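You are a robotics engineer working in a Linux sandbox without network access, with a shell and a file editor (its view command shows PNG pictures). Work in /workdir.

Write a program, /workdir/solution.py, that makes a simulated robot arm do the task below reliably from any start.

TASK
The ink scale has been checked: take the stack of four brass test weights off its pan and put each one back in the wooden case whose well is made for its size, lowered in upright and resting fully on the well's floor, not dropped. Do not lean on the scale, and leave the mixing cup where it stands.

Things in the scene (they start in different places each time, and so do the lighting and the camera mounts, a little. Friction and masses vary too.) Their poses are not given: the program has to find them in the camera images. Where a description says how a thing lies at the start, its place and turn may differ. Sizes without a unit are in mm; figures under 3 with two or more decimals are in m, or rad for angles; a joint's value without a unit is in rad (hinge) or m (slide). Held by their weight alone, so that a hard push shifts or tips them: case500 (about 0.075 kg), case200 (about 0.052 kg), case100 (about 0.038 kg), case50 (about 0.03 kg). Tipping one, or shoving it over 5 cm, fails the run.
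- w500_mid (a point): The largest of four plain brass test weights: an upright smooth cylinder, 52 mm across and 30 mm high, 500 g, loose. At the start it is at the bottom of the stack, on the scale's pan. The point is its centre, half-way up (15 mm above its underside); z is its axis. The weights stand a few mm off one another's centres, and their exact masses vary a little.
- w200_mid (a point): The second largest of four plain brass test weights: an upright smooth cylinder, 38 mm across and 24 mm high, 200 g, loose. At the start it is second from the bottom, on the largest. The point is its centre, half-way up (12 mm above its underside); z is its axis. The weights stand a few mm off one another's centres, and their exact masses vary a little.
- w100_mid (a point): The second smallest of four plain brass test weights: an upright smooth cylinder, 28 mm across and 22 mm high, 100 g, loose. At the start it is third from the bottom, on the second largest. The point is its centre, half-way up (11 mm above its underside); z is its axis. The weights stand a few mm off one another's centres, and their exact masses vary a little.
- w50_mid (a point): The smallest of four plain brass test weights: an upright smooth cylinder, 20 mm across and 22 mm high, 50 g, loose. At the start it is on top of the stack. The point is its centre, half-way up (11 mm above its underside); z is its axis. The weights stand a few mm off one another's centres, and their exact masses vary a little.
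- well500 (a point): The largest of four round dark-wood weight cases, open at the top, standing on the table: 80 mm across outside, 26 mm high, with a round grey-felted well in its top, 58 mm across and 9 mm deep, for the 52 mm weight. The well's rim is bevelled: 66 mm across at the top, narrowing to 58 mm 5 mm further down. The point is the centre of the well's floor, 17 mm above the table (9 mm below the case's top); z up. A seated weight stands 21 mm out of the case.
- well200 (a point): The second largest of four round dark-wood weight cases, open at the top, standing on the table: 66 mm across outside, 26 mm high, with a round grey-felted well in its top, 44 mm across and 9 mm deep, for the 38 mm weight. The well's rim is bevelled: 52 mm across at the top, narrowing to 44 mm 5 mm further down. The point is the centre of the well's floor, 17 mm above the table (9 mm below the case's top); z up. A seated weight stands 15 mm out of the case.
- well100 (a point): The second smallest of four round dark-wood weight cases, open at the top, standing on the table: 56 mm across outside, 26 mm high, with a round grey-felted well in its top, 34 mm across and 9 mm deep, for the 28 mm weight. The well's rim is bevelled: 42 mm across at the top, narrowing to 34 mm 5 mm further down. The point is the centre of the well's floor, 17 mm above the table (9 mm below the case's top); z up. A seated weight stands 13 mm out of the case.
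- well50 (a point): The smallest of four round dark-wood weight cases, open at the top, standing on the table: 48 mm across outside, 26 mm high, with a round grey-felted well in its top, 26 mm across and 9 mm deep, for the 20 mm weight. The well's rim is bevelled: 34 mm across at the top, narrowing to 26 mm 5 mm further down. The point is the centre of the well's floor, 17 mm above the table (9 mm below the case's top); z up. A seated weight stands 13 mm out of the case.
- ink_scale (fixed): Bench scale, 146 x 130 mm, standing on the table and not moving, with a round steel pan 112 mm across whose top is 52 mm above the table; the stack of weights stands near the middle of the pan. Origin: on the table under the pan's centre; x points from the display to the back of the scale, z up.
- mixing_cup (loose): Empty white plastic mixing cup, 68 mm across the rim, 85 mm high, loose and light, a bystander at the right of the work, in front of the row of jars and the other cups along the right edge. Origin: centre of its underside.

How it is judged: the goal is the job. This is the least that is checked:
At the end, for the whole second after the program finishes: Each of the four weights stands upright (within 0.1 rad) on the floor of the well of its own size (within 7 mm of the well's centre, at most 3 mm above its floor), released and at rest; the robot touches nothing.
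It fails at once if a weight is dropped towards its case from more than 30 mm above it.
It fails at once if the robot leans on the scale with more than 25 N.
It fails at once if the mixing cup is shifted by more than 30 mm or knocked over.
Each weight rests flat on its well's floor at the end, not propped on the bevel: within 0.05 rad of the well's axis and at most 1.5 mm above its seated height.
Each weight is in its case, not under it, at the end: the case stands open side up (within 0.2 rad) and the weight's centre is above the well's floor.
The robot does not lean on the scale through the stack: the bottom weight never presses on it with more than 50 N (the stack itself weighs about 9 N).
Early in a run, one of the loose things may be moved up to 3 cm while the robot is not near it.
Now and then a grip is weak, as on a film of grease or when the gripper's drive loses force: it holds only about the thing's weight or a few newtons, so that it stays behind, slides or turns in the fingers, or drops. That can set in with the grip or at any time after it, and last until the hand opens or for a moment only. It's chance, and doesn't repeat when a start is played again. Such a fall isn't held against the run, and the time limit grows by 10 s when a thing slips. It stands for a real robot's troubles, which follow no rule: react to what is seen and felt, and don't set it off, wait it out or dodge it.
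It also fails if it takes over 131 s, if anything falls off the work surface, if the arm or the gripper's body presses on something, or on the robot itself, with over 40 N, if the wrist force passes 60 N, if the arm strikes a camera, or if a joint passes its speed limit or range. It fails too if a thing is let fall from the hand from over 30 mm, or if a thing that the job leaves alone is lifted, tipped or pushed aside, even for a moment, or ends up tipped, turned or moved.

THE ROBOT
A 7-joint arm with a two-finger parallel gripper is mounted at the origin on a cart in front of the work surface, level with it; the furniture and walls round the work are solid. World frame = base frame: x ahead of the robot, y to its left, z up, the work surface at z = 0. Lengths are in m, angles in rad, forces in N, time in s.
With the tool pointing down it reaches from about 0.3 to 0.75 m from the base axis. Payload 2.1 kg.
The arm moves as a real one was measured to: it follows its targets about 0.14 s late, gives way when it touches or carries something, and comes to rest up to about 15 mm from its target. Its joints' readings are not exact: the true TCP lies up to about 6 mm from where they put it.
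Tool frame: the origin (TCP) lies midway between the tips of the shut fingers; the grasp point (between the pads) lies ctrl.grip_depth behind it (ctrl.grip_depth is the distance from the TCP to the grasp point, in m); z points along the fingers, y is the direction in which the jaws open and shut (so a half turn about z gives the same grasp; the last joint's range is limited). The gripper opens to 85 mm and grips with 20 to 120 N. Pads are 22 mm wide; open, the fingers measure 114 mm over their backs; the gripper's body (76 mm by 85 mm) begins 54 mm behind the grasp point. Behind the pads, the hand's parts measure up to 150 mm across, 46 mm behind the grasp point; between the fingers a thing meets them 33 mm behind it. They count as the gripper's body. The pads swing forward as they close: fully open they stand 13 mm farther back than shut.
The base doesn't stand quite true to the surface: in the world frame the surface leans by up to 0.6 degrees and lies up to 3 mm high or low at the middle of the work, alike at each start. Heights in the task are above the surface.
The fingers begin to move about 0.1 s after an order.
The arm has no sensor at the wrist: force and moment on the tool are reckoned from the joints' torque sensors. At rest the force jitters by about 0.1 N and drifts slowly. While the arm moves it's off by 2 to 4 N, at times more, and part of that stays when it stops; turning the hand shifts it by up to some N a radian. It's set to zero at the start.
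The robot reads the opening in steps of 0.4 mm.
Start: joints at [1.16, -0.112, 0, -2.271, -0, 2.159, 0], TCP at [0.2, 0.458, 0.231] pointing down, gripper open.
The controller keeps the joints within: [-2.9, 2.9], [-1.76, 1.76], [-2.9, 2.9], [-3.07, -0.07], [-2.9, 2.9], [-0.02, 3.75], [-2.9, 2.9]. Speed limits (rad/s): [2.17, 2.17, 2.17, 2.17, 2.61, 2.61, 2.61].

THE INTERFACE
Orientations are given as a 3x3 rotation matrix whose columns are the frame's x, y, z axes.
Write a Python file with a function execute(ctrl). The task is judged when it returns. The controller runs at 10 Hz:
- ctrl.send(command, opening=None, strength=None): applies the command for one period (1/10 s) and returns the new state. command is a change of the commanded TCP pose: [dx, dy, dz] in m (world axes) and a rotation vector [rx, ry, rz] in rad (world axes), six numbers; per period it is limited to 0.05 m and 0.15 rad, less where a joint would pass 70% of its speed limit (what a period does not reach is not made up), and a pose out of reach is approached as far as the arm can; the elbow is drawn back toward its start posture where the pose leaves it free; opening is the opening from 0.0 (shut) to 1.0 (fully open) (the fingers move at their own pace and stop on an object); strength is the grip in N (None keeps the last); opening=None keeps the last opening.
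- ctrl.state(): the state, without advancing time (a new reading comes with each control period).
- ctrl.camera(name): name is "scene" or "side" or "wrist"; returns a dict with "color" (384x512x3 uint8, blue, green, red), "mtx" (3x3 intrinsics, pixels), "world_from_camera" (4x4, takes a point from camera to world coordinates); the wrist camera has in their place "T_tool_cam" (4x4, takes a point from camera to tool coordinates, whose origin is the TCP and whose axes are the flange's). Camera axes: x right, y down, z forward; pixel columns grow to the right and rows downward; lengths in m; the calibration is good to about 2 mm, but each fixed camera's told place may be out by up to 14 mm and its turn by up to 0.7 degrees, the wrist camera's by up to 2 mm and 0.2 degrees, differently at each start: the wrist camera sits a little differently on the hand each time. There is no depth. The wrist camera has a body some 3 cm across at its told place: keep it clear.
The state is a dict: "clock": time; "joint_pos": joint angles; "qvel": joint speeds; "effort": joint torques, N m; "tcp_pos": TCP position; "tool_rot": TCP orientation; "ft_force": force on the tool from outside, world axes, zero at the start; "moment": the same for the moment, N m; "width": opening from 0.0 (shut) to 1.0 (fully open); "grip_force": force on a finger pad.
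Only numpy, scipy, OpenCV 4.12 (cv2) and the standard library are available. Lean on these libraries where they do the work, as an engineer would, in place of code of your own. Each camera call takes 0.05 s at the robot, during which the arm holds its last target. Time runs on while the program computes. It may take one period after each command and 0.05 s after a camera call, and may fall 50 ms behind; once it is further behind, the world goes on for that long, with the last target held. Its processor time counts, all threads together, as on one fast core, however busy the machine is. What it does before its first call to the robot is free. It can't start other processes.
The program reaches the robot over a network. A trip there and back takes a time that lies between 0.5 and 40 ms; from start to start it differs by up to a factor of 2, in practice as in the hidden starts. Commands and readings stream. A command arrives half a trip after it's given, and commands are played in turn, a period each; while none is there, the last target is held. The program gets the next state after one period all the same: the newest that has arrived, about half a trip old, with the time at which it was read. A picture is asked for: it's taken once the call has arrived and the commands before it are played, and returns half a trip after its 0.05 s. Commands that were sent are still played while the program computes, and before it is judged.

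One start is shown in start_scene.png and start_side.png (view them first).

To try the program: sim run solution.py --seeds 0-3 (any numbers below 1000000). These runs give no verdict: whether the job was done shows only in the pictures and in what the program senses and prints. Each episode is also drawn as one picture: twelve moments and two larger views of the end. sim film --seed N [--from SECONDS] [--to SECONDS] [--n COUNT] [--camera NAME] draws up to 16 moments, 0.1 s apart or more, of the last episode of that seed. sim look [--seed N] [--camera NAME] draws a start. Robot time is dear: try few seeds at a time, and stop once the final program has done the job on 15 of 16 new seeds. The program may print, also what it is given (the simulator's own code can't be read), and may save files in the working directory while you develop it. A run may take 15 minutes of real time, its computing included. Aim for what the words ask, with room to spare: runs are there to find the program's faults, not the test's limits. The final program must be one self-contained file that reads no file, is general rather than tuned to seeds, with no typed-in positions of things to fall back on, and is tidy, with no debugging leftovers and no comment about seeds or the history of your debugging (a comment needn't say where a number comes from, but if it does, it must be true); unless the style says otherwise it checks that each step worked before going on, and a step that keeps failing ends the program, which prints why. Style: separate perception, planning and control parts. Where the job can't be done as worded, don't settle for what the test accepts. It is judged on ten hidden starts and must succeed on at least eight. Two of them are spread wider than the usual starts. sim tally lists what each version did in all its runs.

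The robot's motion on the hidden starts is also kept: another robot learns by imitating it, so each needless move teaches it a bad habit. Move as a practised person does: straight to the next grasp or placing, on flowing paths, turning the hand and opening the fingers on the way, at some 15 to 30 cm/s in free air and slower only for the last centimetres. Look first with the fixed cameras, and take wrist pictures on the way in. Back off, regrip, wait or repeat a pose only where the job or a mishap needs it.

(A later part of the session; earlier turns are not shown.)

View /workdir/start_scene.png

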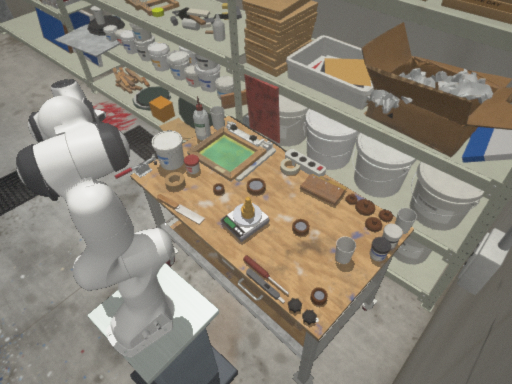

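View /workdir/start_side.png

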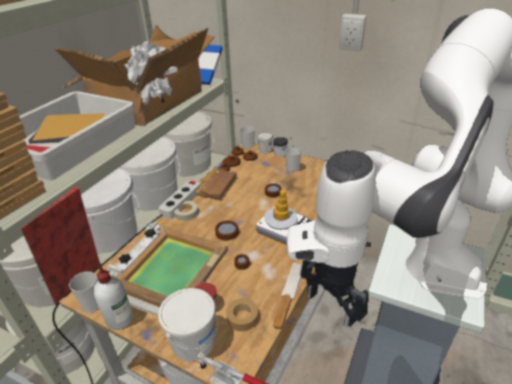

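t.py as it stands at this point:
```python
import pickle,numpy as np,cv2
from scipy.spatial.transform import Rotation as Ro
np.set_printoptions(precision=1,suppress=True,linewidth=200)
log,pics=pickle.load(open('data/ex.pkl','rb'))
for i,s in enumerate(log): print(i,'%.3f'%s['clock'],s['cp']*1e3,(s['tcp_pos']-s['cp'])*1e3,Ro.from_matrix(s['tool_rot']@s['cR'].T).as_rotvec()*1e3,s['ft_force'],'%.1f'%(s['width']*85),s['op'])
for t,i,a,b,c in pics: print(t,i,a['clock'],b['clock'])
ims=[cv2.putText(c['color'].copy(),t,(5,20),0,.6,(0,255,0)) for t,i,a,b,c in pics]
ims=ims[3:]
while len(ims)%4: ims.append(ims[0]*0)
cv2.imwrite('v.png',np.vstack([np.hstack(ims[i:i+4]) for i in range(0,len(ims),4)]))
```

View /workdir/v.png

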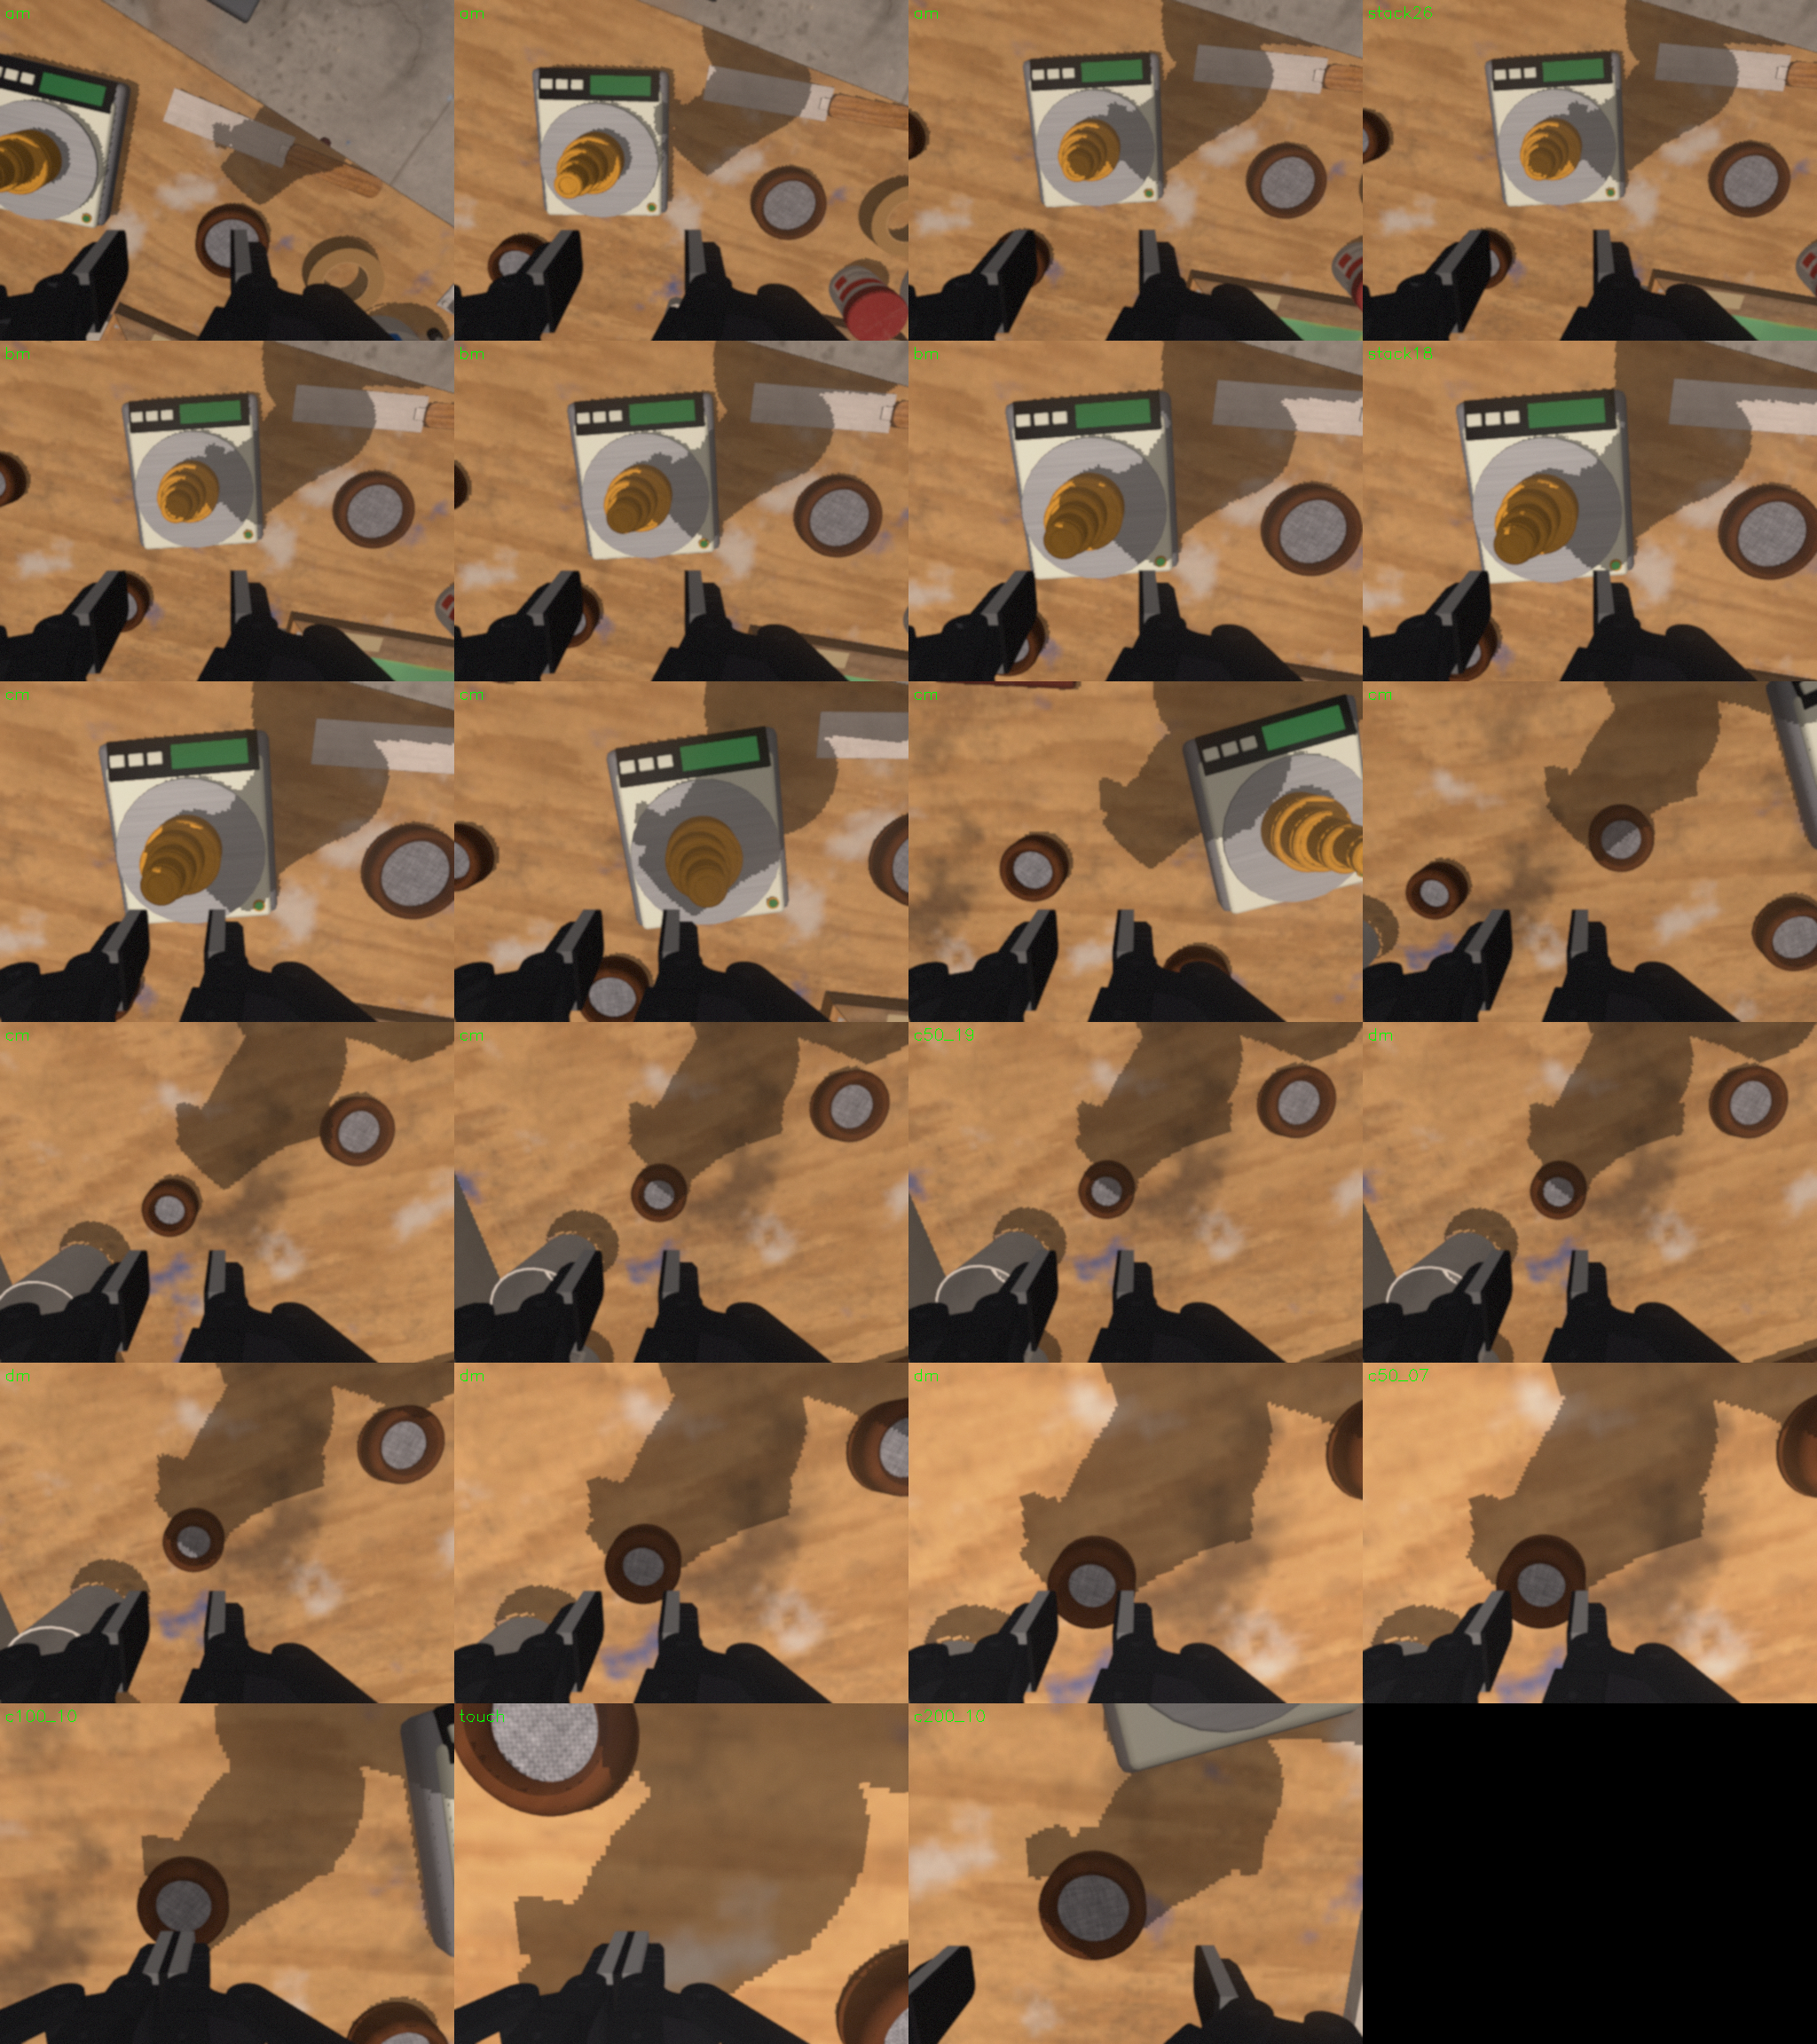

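```bash
cd /workdir; cat > t.py <<'E'
import pickle,numpy as np,cv2
log,pics=pickle.load(open('data/ex.pkl','rb'))
P={t:c['color'] for t,i,a,b,c in pics}
d=pickle.load(open('data/s001.pkl','rb'))
ims=[P['stack18'][110:310,100:300],P['c100_10'][130:330,100:300],P['stack26'][100:300,312:],cv2.resize(d['scene']['color'][170:270,220:320],None,fx=2,fy=2),cv2.resize(d['side']['color'][150:250,220:320],None,fx=2,fy=2)]
rows=[[],[],[]]
for im in ims:
    f=cv2.GaussianBlur(im.astype('f'),(0,0),.8)+3
    a=np.log(f[...,2]/f[...,1]);b=np.log(f[...,1]/f[...,0])
    rows[0].append(im)
    for r,m in ((1,a),(2,b)): rows[r].append(cv2.applyColorMap(np.clip(m*200+30,0,255).astype('u1'),cv2.COLORMAP_TURBO))
cv2.imwrite('v.png',cv2.resize(np.vstack([np.hstack(r) for r in rows]),None,fx=2,fy=2,interpolation=cv2.INTER_CUBIC))
def show(im,x,y,n): 
    f=im[y-1:y+2,x-1:x+2].reshape(-1,3).mean(0);print(n,f.round(),np.log((f[2]+3)/(f[1]+3)).round(2),np.log((f[1]+3)/(f[0]+3)).round(2))
s=P['stack18']
for x,y,n in [(172,230,'brass'),(225,200,'brass'),(200,120,'pan'),(260,200,'pan shadow'),(130,110,'body'),(50,150,'table'),(380,130,'tableshadow'),(460,215,'felt'),(460,263,'wood'),(100,340,'finger'),(275,290,'pad')]: show(s,x,y,n)
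s=P['c100_10']
for x,y,n in [(205,228,'felt'),(205,185,'wood'),(165,228,'wood'),(300,150,'shadow')]: show(s,x,y,n)
print(s[228,150:185])
E
python3 t.py
```

View /workdir/v.png

```text
brass [ 29.  78. 115.] 0.38 0.94
brass [ 32.  81. 118.] 0.37 0.87
pan [162. 168. 177.] 0.05 0.03
pan shadow [88. 92. 98.] 0.06 0.04
body [65. 73. 79.] 0.07 0.11
table [ 88. 137. 188.] 0.31 0.43
tableshadow [ 48.  74. 102.] 0.31 0.41
felt [113. 115. 123.] 0.07 0.01
wood [34. 52. 83.] 0.44 0.4
finger [18. 16. 16.] 0.03 -0.1
pad [74. 77. 82.] 0.06 0.03
felt [73. 73. 77.] 0.05 0.01
wood [22. 35. 59.] 0.5 0.41
wood [17. 30. 51.] 0.5 0.49
shadow [ 48.  75. 103.] 0.31 0.42
[[ 96 148 201]
 [ 95 146 201]
 [ 89 140 192]
 [ 78 120 166]
 [ 52  81 116]
 [ 27  45  71]
 [ 17  30  52]
 [ 18  29  53]
 [ 18  28  53]
 [ 20  30  56]
 [ 17  28  53]
 [ 13  29  53]
 [ 22  36  57]
 [ 21  33  57]
 [ 14  30  51]
 [ 13  26  49]
 [ 12  27  50]
 [ 18  28  49]
 [ 20  31  51]
 [ 14  27  47]
 [ 21  30  51]
 [ 14  26  47]
 [ 14  25  50]
 [ 13  25  47]
 [ 22  30  49]
 [ 34  40  53]
 [ 55  57  66]
 [ 67  67  73]
 [ 70  71  76]
 [ 75  74  80]
 [ 77  78  83]
 [ 76  77  81]
 [ 75  76  82]
 [ 75  76  82]
 [ 75  77  81]]
```

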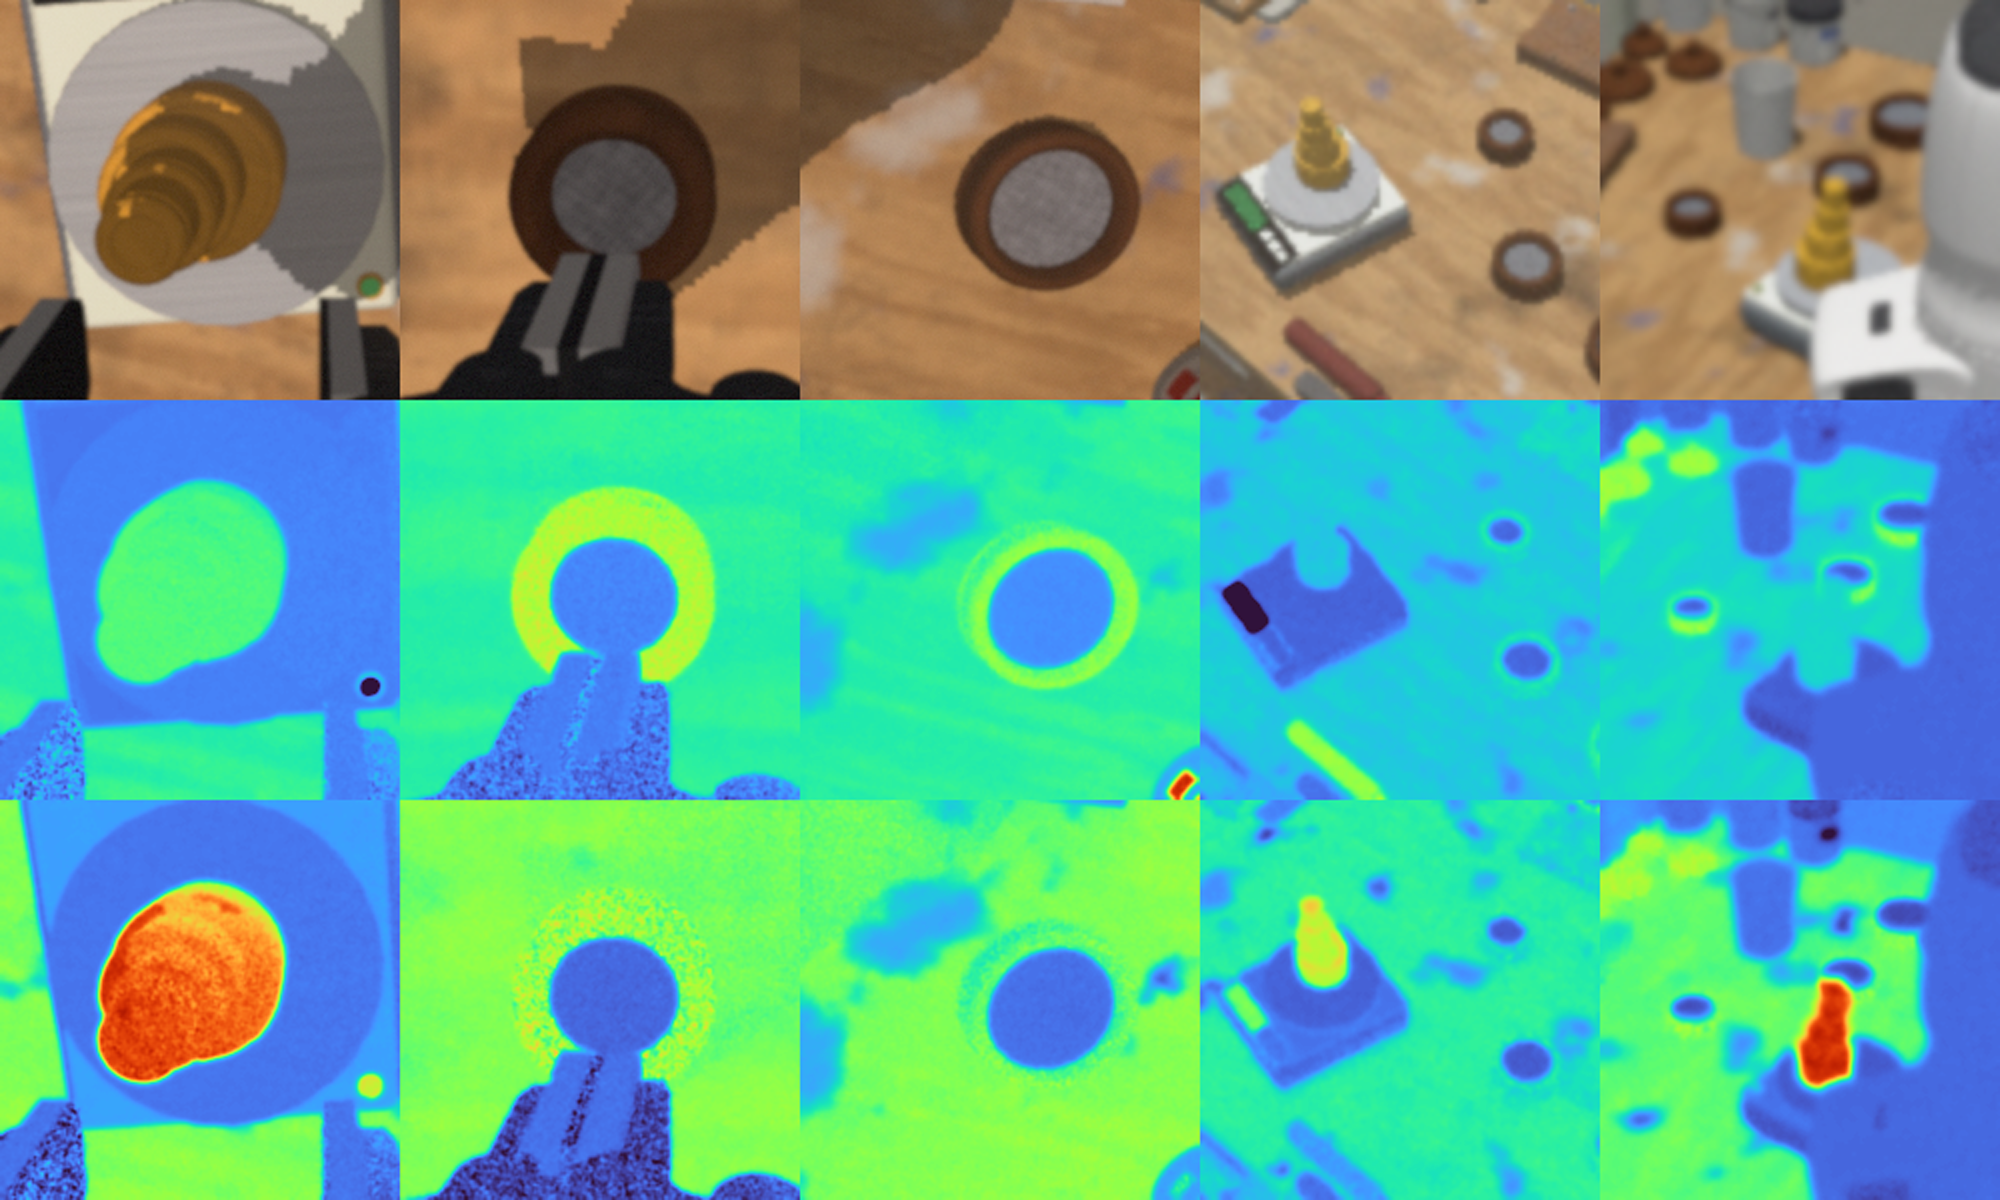

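```bash
cd /workdir; cat > perc.py <<'E'
"""Put a stack of four brass test weights back into their wooden cases.

Perception turns pictures into poses, planning turns poses into hand poses and
timed strokes, control makes the arm follow them; Job strings the steps together.
Units are m, rad, N and s unless a name or a comment says pixels.
"""
from collections import namedtuple

import cv2
import numpy as np
from scipy.optimize import least_squares, linear_sum_assignment
from scipy.spatial.transform import Rotation

cv2.setNumThreads(1)

Size = namedtuple("Size", "name radius height mass well_radius case_radius")
SIZES = (  # bottom of the stack first
    Size("500 g", 0.026, 0.030, 0.50, 0.029, 0.040),
    Size("200 g", 0.019, 0.024, 0.20, 0.022, 0.033),
    Size("100 g", 0.014, 0.022, 0.10, 0.017, 0.028),
    Size("50 g", 0.010, 0.022, 0.05, 0.013, 0.024),
)
PAN_HEIGHT, PAN_RADIUS = 0.052, 0.056
CASE_HEIGHT, WELL_FLOOR, WELL_WALL = 0.026, 0.017, 0.004
WELL_DEPTH = CASE_HEIGHT - WELL_FLOOR
REACH = (0.28, 0.80)
PAD_HALF_WIDTH = 0.011
FULL_OPENING = 0.085
UP = np.array([0.0, 0.0, 1.0])


class Failure(Exception):
    """A step that cannot be done; the message says why."""


def unit(vector):
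    return vector / np.linalg.norm(vector)


def tip_setback(opening):
    """How far behind the TCP the fingertips stand: they swing on links, 13 mm back when fully open."""
    return 0.0572 - np.sqrt(0.0575 ** 2 - (opening / 2 - 0.0055) ** 2)


# ------------------------------------------------------------------ perception

ANGLES = np.linspace(0, 2 * np.pi, 48, endpoint=False)
CIRCLE = np.column_stack([np.cos(ANGLES), np.sin(ANGLES), np.zeros_like(ANGLES)])


def ring(centre, radius, axis=None):
    if axis is None:
        return centre + radius * CIRCLE
    u = unit(np.cross(axis, [0.36, 0.48, 0.8] if abs(axis[2]) < 0.3 else [1.0, 0.0, 0.0]))
    return centre + radius * CIRCLE[:, :2] @ np.array([u, np.cross(axis, u)])


def cylinder(centre, size, axis=None):
    """Points on the two rims of a weight."""
    half = size.height / 2 * (UP if axis is None else axis)
    rim = ring(centre, size.radius, axis)
    return np.vstack([rim - half, rim + half])


def box(xs, ys, zs):
    return np.array([[x, y, z] for x in xs for y in ys for z in zs])


class View:
    """A calibrated picture with its shadow-proof colour channels."""

    def __init__(self, color, mtx, pose):
        self.image = color.astype(np.float32)
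        self.mtx, self.rot, self.eye = mtx, pose[:3, :3], pose[:3, 3]
        smooth = cv2.GaussianBlur(self.image, (0, 0), 0.8) + 3
        blue, green, red = cv2.split(cv2.log(smooth))
        self.light, self.yellow, self.red = green, green - blue, red - green
        yellow, red = self.yellow[::4, ::4], self.red[::4, ::4]
        wooden = (red > 0.12) & (yellow > 0.18) & (yellow < 1.9 * red)
        if wooden.sum() < 100:
            wooden = red >= np.percentile(red, 90)
        self.table_yellow, self.table_red = np.median(yellow[wooden]), np.median(red[wooden])
        self.hidden = np.zeros(color.shape[:2], np.uint8)

    def project(self, points):
        pixels = (points - self.eye) @ self.rot @ self.mtx.T
        return pixels[..., :2] / pixels[..., 2:]

    def on_plane(self, pixel, z):
        ray = self.rot @ np.linalg.solve(self.mtx, [pixel[0], pixel[1], 1.0])
        return self.eye + ray * (z - self.eye[2]) / ray[2]

    def pixels_per_metre(self, point):
        return self.mtx[0, 0] / ((point - self.eye) @ self.rot[:, 2])

    def hide(self, points, margin=3):
        """Mark the outline of a convex body as blocked from view."""
        hull = cv2.convexHull(np.round(self.project(points)).astype(np.int32))
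        cv2.fillConvexPoly(self.hidden, hull, 1)
        cv2.polylines(self.hidden, [hull], True, 1, 2 * margin)

    def distance(self, pixels, points):
        """Signed pixel distance from the outline of the convex body spanned by points."""
        flat = self.project(points)
        hull = flat[cv2.convexHull(flat.astype(np.float32), returnPoints=False)[:, 0]]
        edges = np.concatenate([hull[1:], hull[:1]]) - hull
        normals = edges[:, ::-1] * [1, -1] / (np.hypot(*edges.T)[:, None] + 1e-12)
        return (pixels @ normals.T - (normals * hull).sum(1)).max(1)

    def brass(self):
        mask = ((self.yellow > 1.3 * self.table_yellow + 0.1) & (self.yellow > 1.6 * self.red)
                & (self.red > 0.4 * self.table_red) & (self.light > np.log(30)))
        return cv2.morphologyEx(mask.astype(np.uint8), cv2.MORPH_OPEN, np.ones((3, 3), np.uint8))

    def grey(self):
        return self.red + self.yellow < 0.5 * (self.table_red + self.table_yellow)

    def table(self):
        return ((abs(self.red - self.table_red) < 0.11) & (abs(self.yellow - self.table_yellow) < 0.16))


def sample(channel, pixels, mode=cv2.INTER_LINEAR):
    pixels = np.atleast_3d(pixels).astype(np.float32) if pixels.ndim == 3 else pixels[None].astype(np.float32)
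    return cv2.remap(channel, pixels, None, mode, borderMode=cv2.BORDER_REPLICATE)


def wrist_view(picture, tcp, rot, opening):
    """The view from the hand, with the fingers and their links blanked out."""
    hand = np.eye(4)
    hand[:3, :3], hand[:3, 3] = rot, tcp
    view = View(picture["color"], picture["mtx"], hand @ picture["T_tool_cam"])
    gap, tip = opening / 2, -tip_setback(opening)
    for side in (-1, 1):
        pad = box((-0.0115, 0.0115), (side * gap, side * (gap + 0.009)), (tip - 0.04, tip + 0.0005))
        link = box((-0.014, 0.014), (side * (gap + 0.006), side * (gap + 0.016)), (tip - 0.05, tip - 0.017))
        knuckle = box((-0.02, 0.02), (side * 0.01, side * (gap + 0.04)), (-0.075, tip - 0.042))
        for part in (pad, link, knuckle):
            view.hide(part @ rot.T + tcp)
    return view


def blobs(mask, least_area):
    contours, _ = cv2.findContours(mask, cv2.RETR_CCOMP, cv2.CHAIN_APPROX_NONE)
    return [c[:, 0].astype(float) for c in contours if -cv2.contourArea(c, True) >= least_area]


def edge_points(view, contour, count=90):
    """Sub-pixel points on a blob's free edge, and the pixels just outside them."""
    tangent = np.roll(contour, -3, 0) - np.roll(contour, 3, 0)
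    normal = tangent[:, ::-1] * [-1, 1] / (np.hypot(*tangent.T)[:, None] + 1e-9)
    stride = max(1, len(contour) // count)
    contour, normal = contour[::stride], normal[::stride]
    steps = np.linspace(-2.5, 4.0, 14)
    lines = contour[:, None] + steps[:, None] * normal[:, None]
    colours = sample(view.image, lines)
    inner, outer = colours[:, :2].mean(1), colours[:, -2:].mean(1)
    contrast = ((inner - outer) ** 2).sum(1)
    share = np.einsum("nkc,nc->nk", colours - outer[:, None], inner - outer) / (contrast[:, None] + 1e-6)
    offset = steps[0] + (np.clip(share, -0.2, 1.2).sum(1) - 0.5) * (steps[1] - steps[0])
    height, width = view.hidden.shape
    free = ((contrast > 20 ** 2) & ~sample(view.hidden, lines, cv2.INTER_NEAREST).any(1)
            & (lines > 0).all((1, 2)) & (lines < [width - 1, height - 1]).all((1, 2)))
    return (contour + offset[:, None] * normal)[free], lines[free, -1]


def fit(outline_error, start, prior_error):
    """Robust fit of parameters given in mm; returns them, and the share of edge points they explain."""
    def errors(x):
        pixels = outline_error(x)
        return np.concatenate([np.sign(pixels) * np.sqrt(2 * np.sqrt(1 + 4 * pixels ** 2) - 2) / 2, prior_error(x)])
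    result = least_squares(errors, start, method="lm", xtol=1e-5, ftol=1e-3, max_nfev=25 * (len(start) + 1))
    return result.x, np.mean(abs(outline_error(result.x)) < 1.2)


def stack_centres(xy, base, sizes):
    heights = np.array([size.height for size in sizes])
    return np.column_stack([np.broadcast_to(xy, (len(sizes), 2)), base + np.cumsum(heights) - heights / 2])


def fit_stack(view, sizes, base, near, within, base_spread=0.01):
    """Centres of upright weights standing on one another, from their common outline; None if not seen."""
    middle = base + 0.4 * sum(size.height for size in sizes)
    least = 0.3 * np.pi * (sizes[0].radius * view.pixels_per_metre(np.r_[near[:2], middle])) ** 2
    found = [(view.on_plane(c.mean(0), middle), c) for c in blobs(view.brass(), least)]
    found = [(np.linalg.norm(p[:2] - near[:2]), p, c) for p, c in found]
    if not found or min(f[0] for f in found) > within:
        return None
    _, guess, contour = min(found, key=lambda f: f[0])
    pixels, _ = edge_points(view, contour)
    if len(pixels) < 25:
        return None

    def centres(x):
        return stack_centres(x[1:].reshape(-1, 2) / 1000, x[0] / 1000, sizes)

    def outline_error(x):
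        return np.min([view.distance(pixels, cylinder(c, s)) for c, s in zip(centres(x), sizes)], axis=0)

    def prior_error(x):
        return np.r_[(x[0] / 1000 - base) / base_spread, np.diff(x[1:].reshape(-1, 2), axis=0).ravel() / 6]

    x, _ = fit(outline_error, 1000 * np.r_[base, guess[:2]], lambda x: prior_error(x)[:1])
    x, explained = fit(outline_error, np.r_[x[0], np.tile(x[1:], len(sizes))], prior_error)
    print('   stack', explained, len(pixels), np.std(outline_error(x)).round(2))
    return centres(x) if explained > 0.75 else None


def felt_distance(view, pixels, floor, size):
    """The felt in sight is the well's floor less what the near wall covers."""
    return np.maximum(view.distance(pixels, ring(floor, size.well_radius)),
                      view.distance(pixels, ring(floor + WELL_WALL * UP, size.well_radius)))


def fit_wells(view, table_z):
    """Floor centres of the empty wells in a wrist view, by size."""
    mask = (view.grey() & (view.hidden == 0)).astype(np.uint8)
    mask = cv2.morphologyEx(mask, cv2.MORPH_OPEN, np.ones((5, 5), np.uint8))
    floor_z, wells = table_z + WELL_FLOOR, {}
    for contour in blobs(mask, 150):
        if len(contour) > 800:
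            continue
        pixels, outside = edge_points(view, contour)
        if len(pixels) < 20:
            continue
        red, yellow = sample(view.red, outside)[0], sample(view.yellow, outside)[0]
        pixels = pixels[(red > view.table_red + 0.04) & (yellow < 1.5 * red)]
        if len(pixels) < 20:
            continue
        rim = np.array([view.on_plane(p, floor_z + WELL_WALL / 2)[:2] for p in pixels])
        a, b, c = np.linalg.lstsq(np.c_[2 * rim, np.ones(len(rim))], (rim ** 2).sum(1), rcond=None)[0]
        radius = np.sqrt(c + a * a + b * b)
        size = min(SIZES, key=lambda s: abs(np.log(s.well_radius / radius)))
        arc = 1 - np.linalg.norm(((rim - [a, b]) / radius).mean(0))
        if abs(np.log(size.well_radius / radius)) > 0.15 or arc < 0.2:
            continue
        x, explained = fit(lambda x: felt_distance(view, pixels, x / 1000, size),
                           1000 * np.array([a, b, floor_z]), lambda x: (x[2:] - 1000 * floor_z) / 30)
        print('   well', size.name, x.round(1), explained, len(pixels), arc.round(2), radius.round(4),np.std(felt_distance(view, pixels, x / 1000, size)).round(2))
        if explained > 0.8:
            wells[size] = x / 1000
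    return wells
E
cat > t.py <<'E'
import pickle,numpy as np,cv2,time,sys
from perc import *
np.set_printoptions(precision=1,suppress=True,linewidth=200)
log,pics=pickle.load(open('data/ex.pkl','rb'))
for t,i,a,b,c in pics[3:]:
  for u in ((0,1) if t.endswith('m') else (1,)):
    s=b if u else a
    t0=time.time()
    v=wrist_view(c,s['tcp_pos'],s['tool_rot'],s['width']*.085)
    t1=time.time()
    print(t,u,s['tcp_pos']*1e3,(b['tcp_pos']-a['tcp_pos'])*1e3)
    r=fit_stack(v,SIZES,0.055,np.array([.47,.09]),.06);t2=time.time()
    if r is not None: print('   ',(r*1e3).ravel())
    fit_wells(v,0.003);t3=time.time()
    #print('   ms',np.diff([t0,t1,t2,t3])*1e3)
print(np.diff([t0,t1,t2,t3])*1e3)
E
python3 t.py
```

```text
am 0 [391.6 205.1 244.1] [  8.1 -13.6   0.9]
   stack 1.0 78 0.33
    [473.2  68.3  64.4 470.7  66.8  91.4 472.1  69.  114.4 472.1  69.  136.4]
am 1 [399.7 191.5 244.9] [  8.1 -13.6   0.9]
   stack 1.0 78 0.34
    [476.8  52.4  65.  474.3  50.6  92.  475.9  52.8 115.  475.9  52.8 137. ]
am 0 [442.7 121.1 256.8] [ 4.8 -6.9  0.6]
   stack 0.6862745098039216 102 1.45
   well 500 g [472.4 277.1  19.8] 1.0 161 0.99 0.0283 0.15
am 1 [447.4 114.2 257.5] [ 4.8 -6.9  0.6]
   stack 0.6862745098039216 102 1.46
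   well 500 g [480.1 269.3  20.1] 1.0 161 0.99 0.0283 0.16
am 0 [466.7  89.9 256.4] [ 0.7 -1.  -0. ]
   stack 0.23595505617977527 89 5.1
   well 500 g [472.4 276.6  19.1] 1.0 167 0.99 0.0282 0.14
am 1 [467.4  88.9 256.4] [ 0.7 -1.  -0. ]
   stack 0.23595505617977527 89 5.1
   well 500 g [473.6 275.3  18.6] 1.0 167 0.99 0.0282 0.15
stack26 1 [468.1  86.8 257.3] [-0. -0. -0.]
   stack 0.273972602739726 73 8.06
   well 500 g [472.6 276.5  18.9] 1.0 169 0.99 0.0282 0.15
bm 0 [467.8  86.7 255.5] [-0.3 -0.1 -1.8]
   stack 0.29411764705882354 68 8.02
   well 500 g [463.5 257.9  19. ] 1.0 173 0.99 0.0283 0.16
bm 1 [467.5  86.6 253.7] [-0.3 -0.1 -1.8]
   stack 0.27941176470588236 68 8.03
   well 500 g [462.5 257.6  16.7] 1.0 173 0.99 0.0281 0.15
bm 0 [469.2  87.3 229.6] [ 0.   0.1 -7.3]
   stack 0.29545454545454547 88 5.62
   well 500 g [463.2 257.7  19.1] 1.0 93 0.99 0.0282 0.15
bm 1 [469.2  87.4 222.3] [ 0.   0.1 -7.3]
   stack 0.29545454545454547 88 5.65
   well 500 g [463.3 257.7  11.6] 1.0 93 0.99 0.0276 0.15
bm 0 [468.7  87.2 188.2] [-0.  -0.1 -3.5]
   stack 0.5655737704918032 122 1.8
   well 500 g [462.8 257.7  19.3] 1.0 104 0.98 0.0282 0.17
bm 1 [468.7  87.1 184.7] [-0.  -0.1 -3.5]
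   stack 0.5655737704918032 122 1.8
   well 500 g [462.6 257.5  15.6] 1.0 104 0.98 0.0278 0.17
stack18 1 [469.1  86.9 179.7] [0. 0. 0.]
   stack 0.4888888888888889 90 1.76
   well 500 g [462.7 257.6  19.3] 1.0 106 0.99 0.0281 0.16
cm 0 [470.   82.4 179.8] [ 0.4 -2.5 -0. ]
   stack 0.36507936507936506 126 1.82
   well 500 g [462.7 257.4  19.4] 1.0 107 0.99 0.0281 0.17
cm 1 [470.4  79.9 179.8] [ 0.4 -2.5 -0. ]
   stack 0.49206349206349204 126 1.67
   well 500 g [463.7 255.   19.4] 1.0 107 0.99 0.0281 0.17
cm 0 [475.7  36.7 179.7] [  0.8 -10.4  -0. ]
   stack 0.49137931034482757 116 1.58
   well 200 g [623.    6.8  27.5] 1.0 80 0.75 0.0211 0.19
   well 100 g [ 512.  -139.3   23.5] 1.0 50 0.26 0.0167 0.14
cm 1 [476.5  26.4 179.7] [  0.8 -10.4  -0. ]
   stack 0.5 116 1.59
   well 200 g [623.4  -5.3  27.4] 1.0 80 0.75 0.0211 0.18
   well 100 g [ 510.6 -150.    23.3] 1.0 50 0.26 0.0167 0.13
cm 0 [485.2 -65.7 184.6] [  2.3 -17.7   0.9]
   stack 0.16666666666666666 78 8.43
   well 100 g [ 511.1 -138.5   23.5] 1.0 121 0.99 0.0166 0.17
cm 1 [487.5 -83.4 185.5] [  2.3 -17.7   0.9]
   stack 0.16666666666666666 78 8.54
   well 100 g [ 512.4 -156.8   24.8] 1.0 121 0.99 0.0167 0.18
cm 0 [ 502.4 -183.9  187.4] [  1.7 -13.8   0.4]
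   well 200 g [623.5   2.3  23. ] 1.0 111 0.74 0.0211 0.19
   well 50 g [ 532.6 -310.    28.3] 1.0 89 1.0 0.0125 0.2
   well 100 g [ 510.5 -143.1   21.3] 1.0 125 0.99 0.0167 0.2
cm 1 [ 504.1 -197.7  187.8] [  1.7 -13.8   0.4]
   well 200 g [628.3 -13.6  23.3] 1.0 111 0.74 0.0211 0.19
   well 50 g [ 532.2 -324.3   28.7] 1.0 89 1.0 0.0125 0.2
   well 100 g [ 512.9 -157.1   21.6] 1.0 125 0.99 0.0167 0.2
cm 0 [ 515.6 -272.   188.1] [ 1.  -7.4  0.1]
   well 50 g [ 532.2 -312.6   26.2] 1.0 93 0.99 0.0128 0.2
   well 100 g [ 509.6 -143.6   19.1] 1.0 132 0.99 0.0165 0.16
cm 1 [ 516.6 -279.4  188.2] [ 1.  -7.4  0.1]
   well 50 g [ 532.7 -320.3   26.3] 1.0 93 0.99 0.0128 0.2
   well 100 g [ 511.6 -151.1   19. ] 1.0 132 0.99 0.0165 0.16
cm 0 [ 522.  -304.8  187.3] [ 0.5 -0.4 -0. ]
   well 50 g [ 532.1 -313.4   24.8] 1.0 95 0.99 0.0128 0.25
   well 100 g [ 509.1 -143.6   18.6] 1.0 135 0.99 0.0164 0.15
cm 1 [ 522.5 -305.2  187.3] [ 0.5 -0.4 -0. ]
   well 50 g [ 532.6 -313.7   24.8] 1.0 95 0.99 0.0128 0.25
   well 100 g [ 509.7 -144.    18.8] 1.0 135 0.99 0.0164 0.15
c50_19 1 [ 525.5 -302.9  186.5] [ 0.1  0.1 -0. ]
   well 50 g [ 532.3 -313.4   24.5] 1.0 96 0.98 0.0128 0.27
   well 100 g [ 509.3 -143.5   18.7] 1.0 136 0.99 0.0164 0.15
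dm 0 [ 525.7 -302.1  185.1] [-0.3  0.3 -1.8]
   well 50 g [ 532.1 -313.5   24.3] 1.0 96 0.98 0.0128 0.19
   well 100 g [ 509.  -143.8   18.7] 1.0 136 1.0 0.0164 0.14
dm 1 [ 525.4 -301.8  183.3] [-0.3  0.3 -1.8]
   well 50 g [ 531.5 -312.9   22.3] 1.0 96 0.98 0.0127 0.19
   well 100 g [ 508.3 -143.2   17.4] 1.0 136 1.0 0.0163 0.14
dm 0 [ 526.1 -302.8  158.5] [ 0.1 -0.3 -8.4]
   well 50 g [ 531.7 -313.3   24.5] 1.0 104 0.99 0.0128 0.22
   well 100 g [ 508.8 -143.5   18.6] 1.0 148 0.99 0.0163 0.17
dm 1 [ 526.2 -303.1  150.1] [ 0.1 -0.3 -8.4]
   well 50 g [ 531.7 -313.8   16.2] 1.0 104 0.99 0.0124 0.22
   well 100 g [ 508.7 -143.9    9.9] 1.0 148 0.99 0.0158 0.17
dm 0 [ 525.5 -304.2  101.5] [-0.2 -0.1 -7.5]
   well 50 g [ 531.2 -312.8   25.2] 1.0 126 0.99 0.0128 0.25
   well 100 g [ 507.9 -144.1   21.3] 1.0 92 0.32 0.0171 0.18
dm 1 [ 525.3 -304.2   93.9] [-0.2 -0.1 -7.5]
   well 50 g [ 530.9 -312.9   17.7] 1.0 126 0.99 0.0124 0.25
   well 100 g [ 507.6 -144.2   13.7] 1.0 92 0.32 0.0165 0.18
dm 0 [ 525.3 -304.6   69.7] [ 0.1  0.1 -1.1]
   well 50 g [ 530.8 -312.3   25.7] 1.0 122 0.84 0.0127 0.24
dm 1 [ 525.3 -304.6   68.7] [ 0.1  0.1 -1.1]
   well 50 g [ 530.9 -312.3   24.6] 1.0 122 0.84 0.0127 0.24
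c50_07 1 [ 526.7 -303.1   67.7] [ 0.1  0.1 -0. ]
   well 50 g [ 530.8 -312.4   25.4] 1.0 126 0.85 0.0128 0.25
c100_10 1 [ 504.5 -135.2   93.9] [-0. -0. -0.]
   well 100 g [ 510.1 -142.5   21.7] 1.0 114 0.57 0.0168 0.27
touch 1 [ 593.3 -117.2    5.1] [-0. -0. -0.]
   well 100 g [ 509.3 -142.    22.6] 1.0 73 0.55 0.0167 0.34
c200_10 1 [616.8  11.1  93.3] [-0. -0. -0.]
   well 200 g [625.4   4.3  21.9] 1.0 110 0.98 0.0216 0.27
[2.7 0.6 6.4]
```

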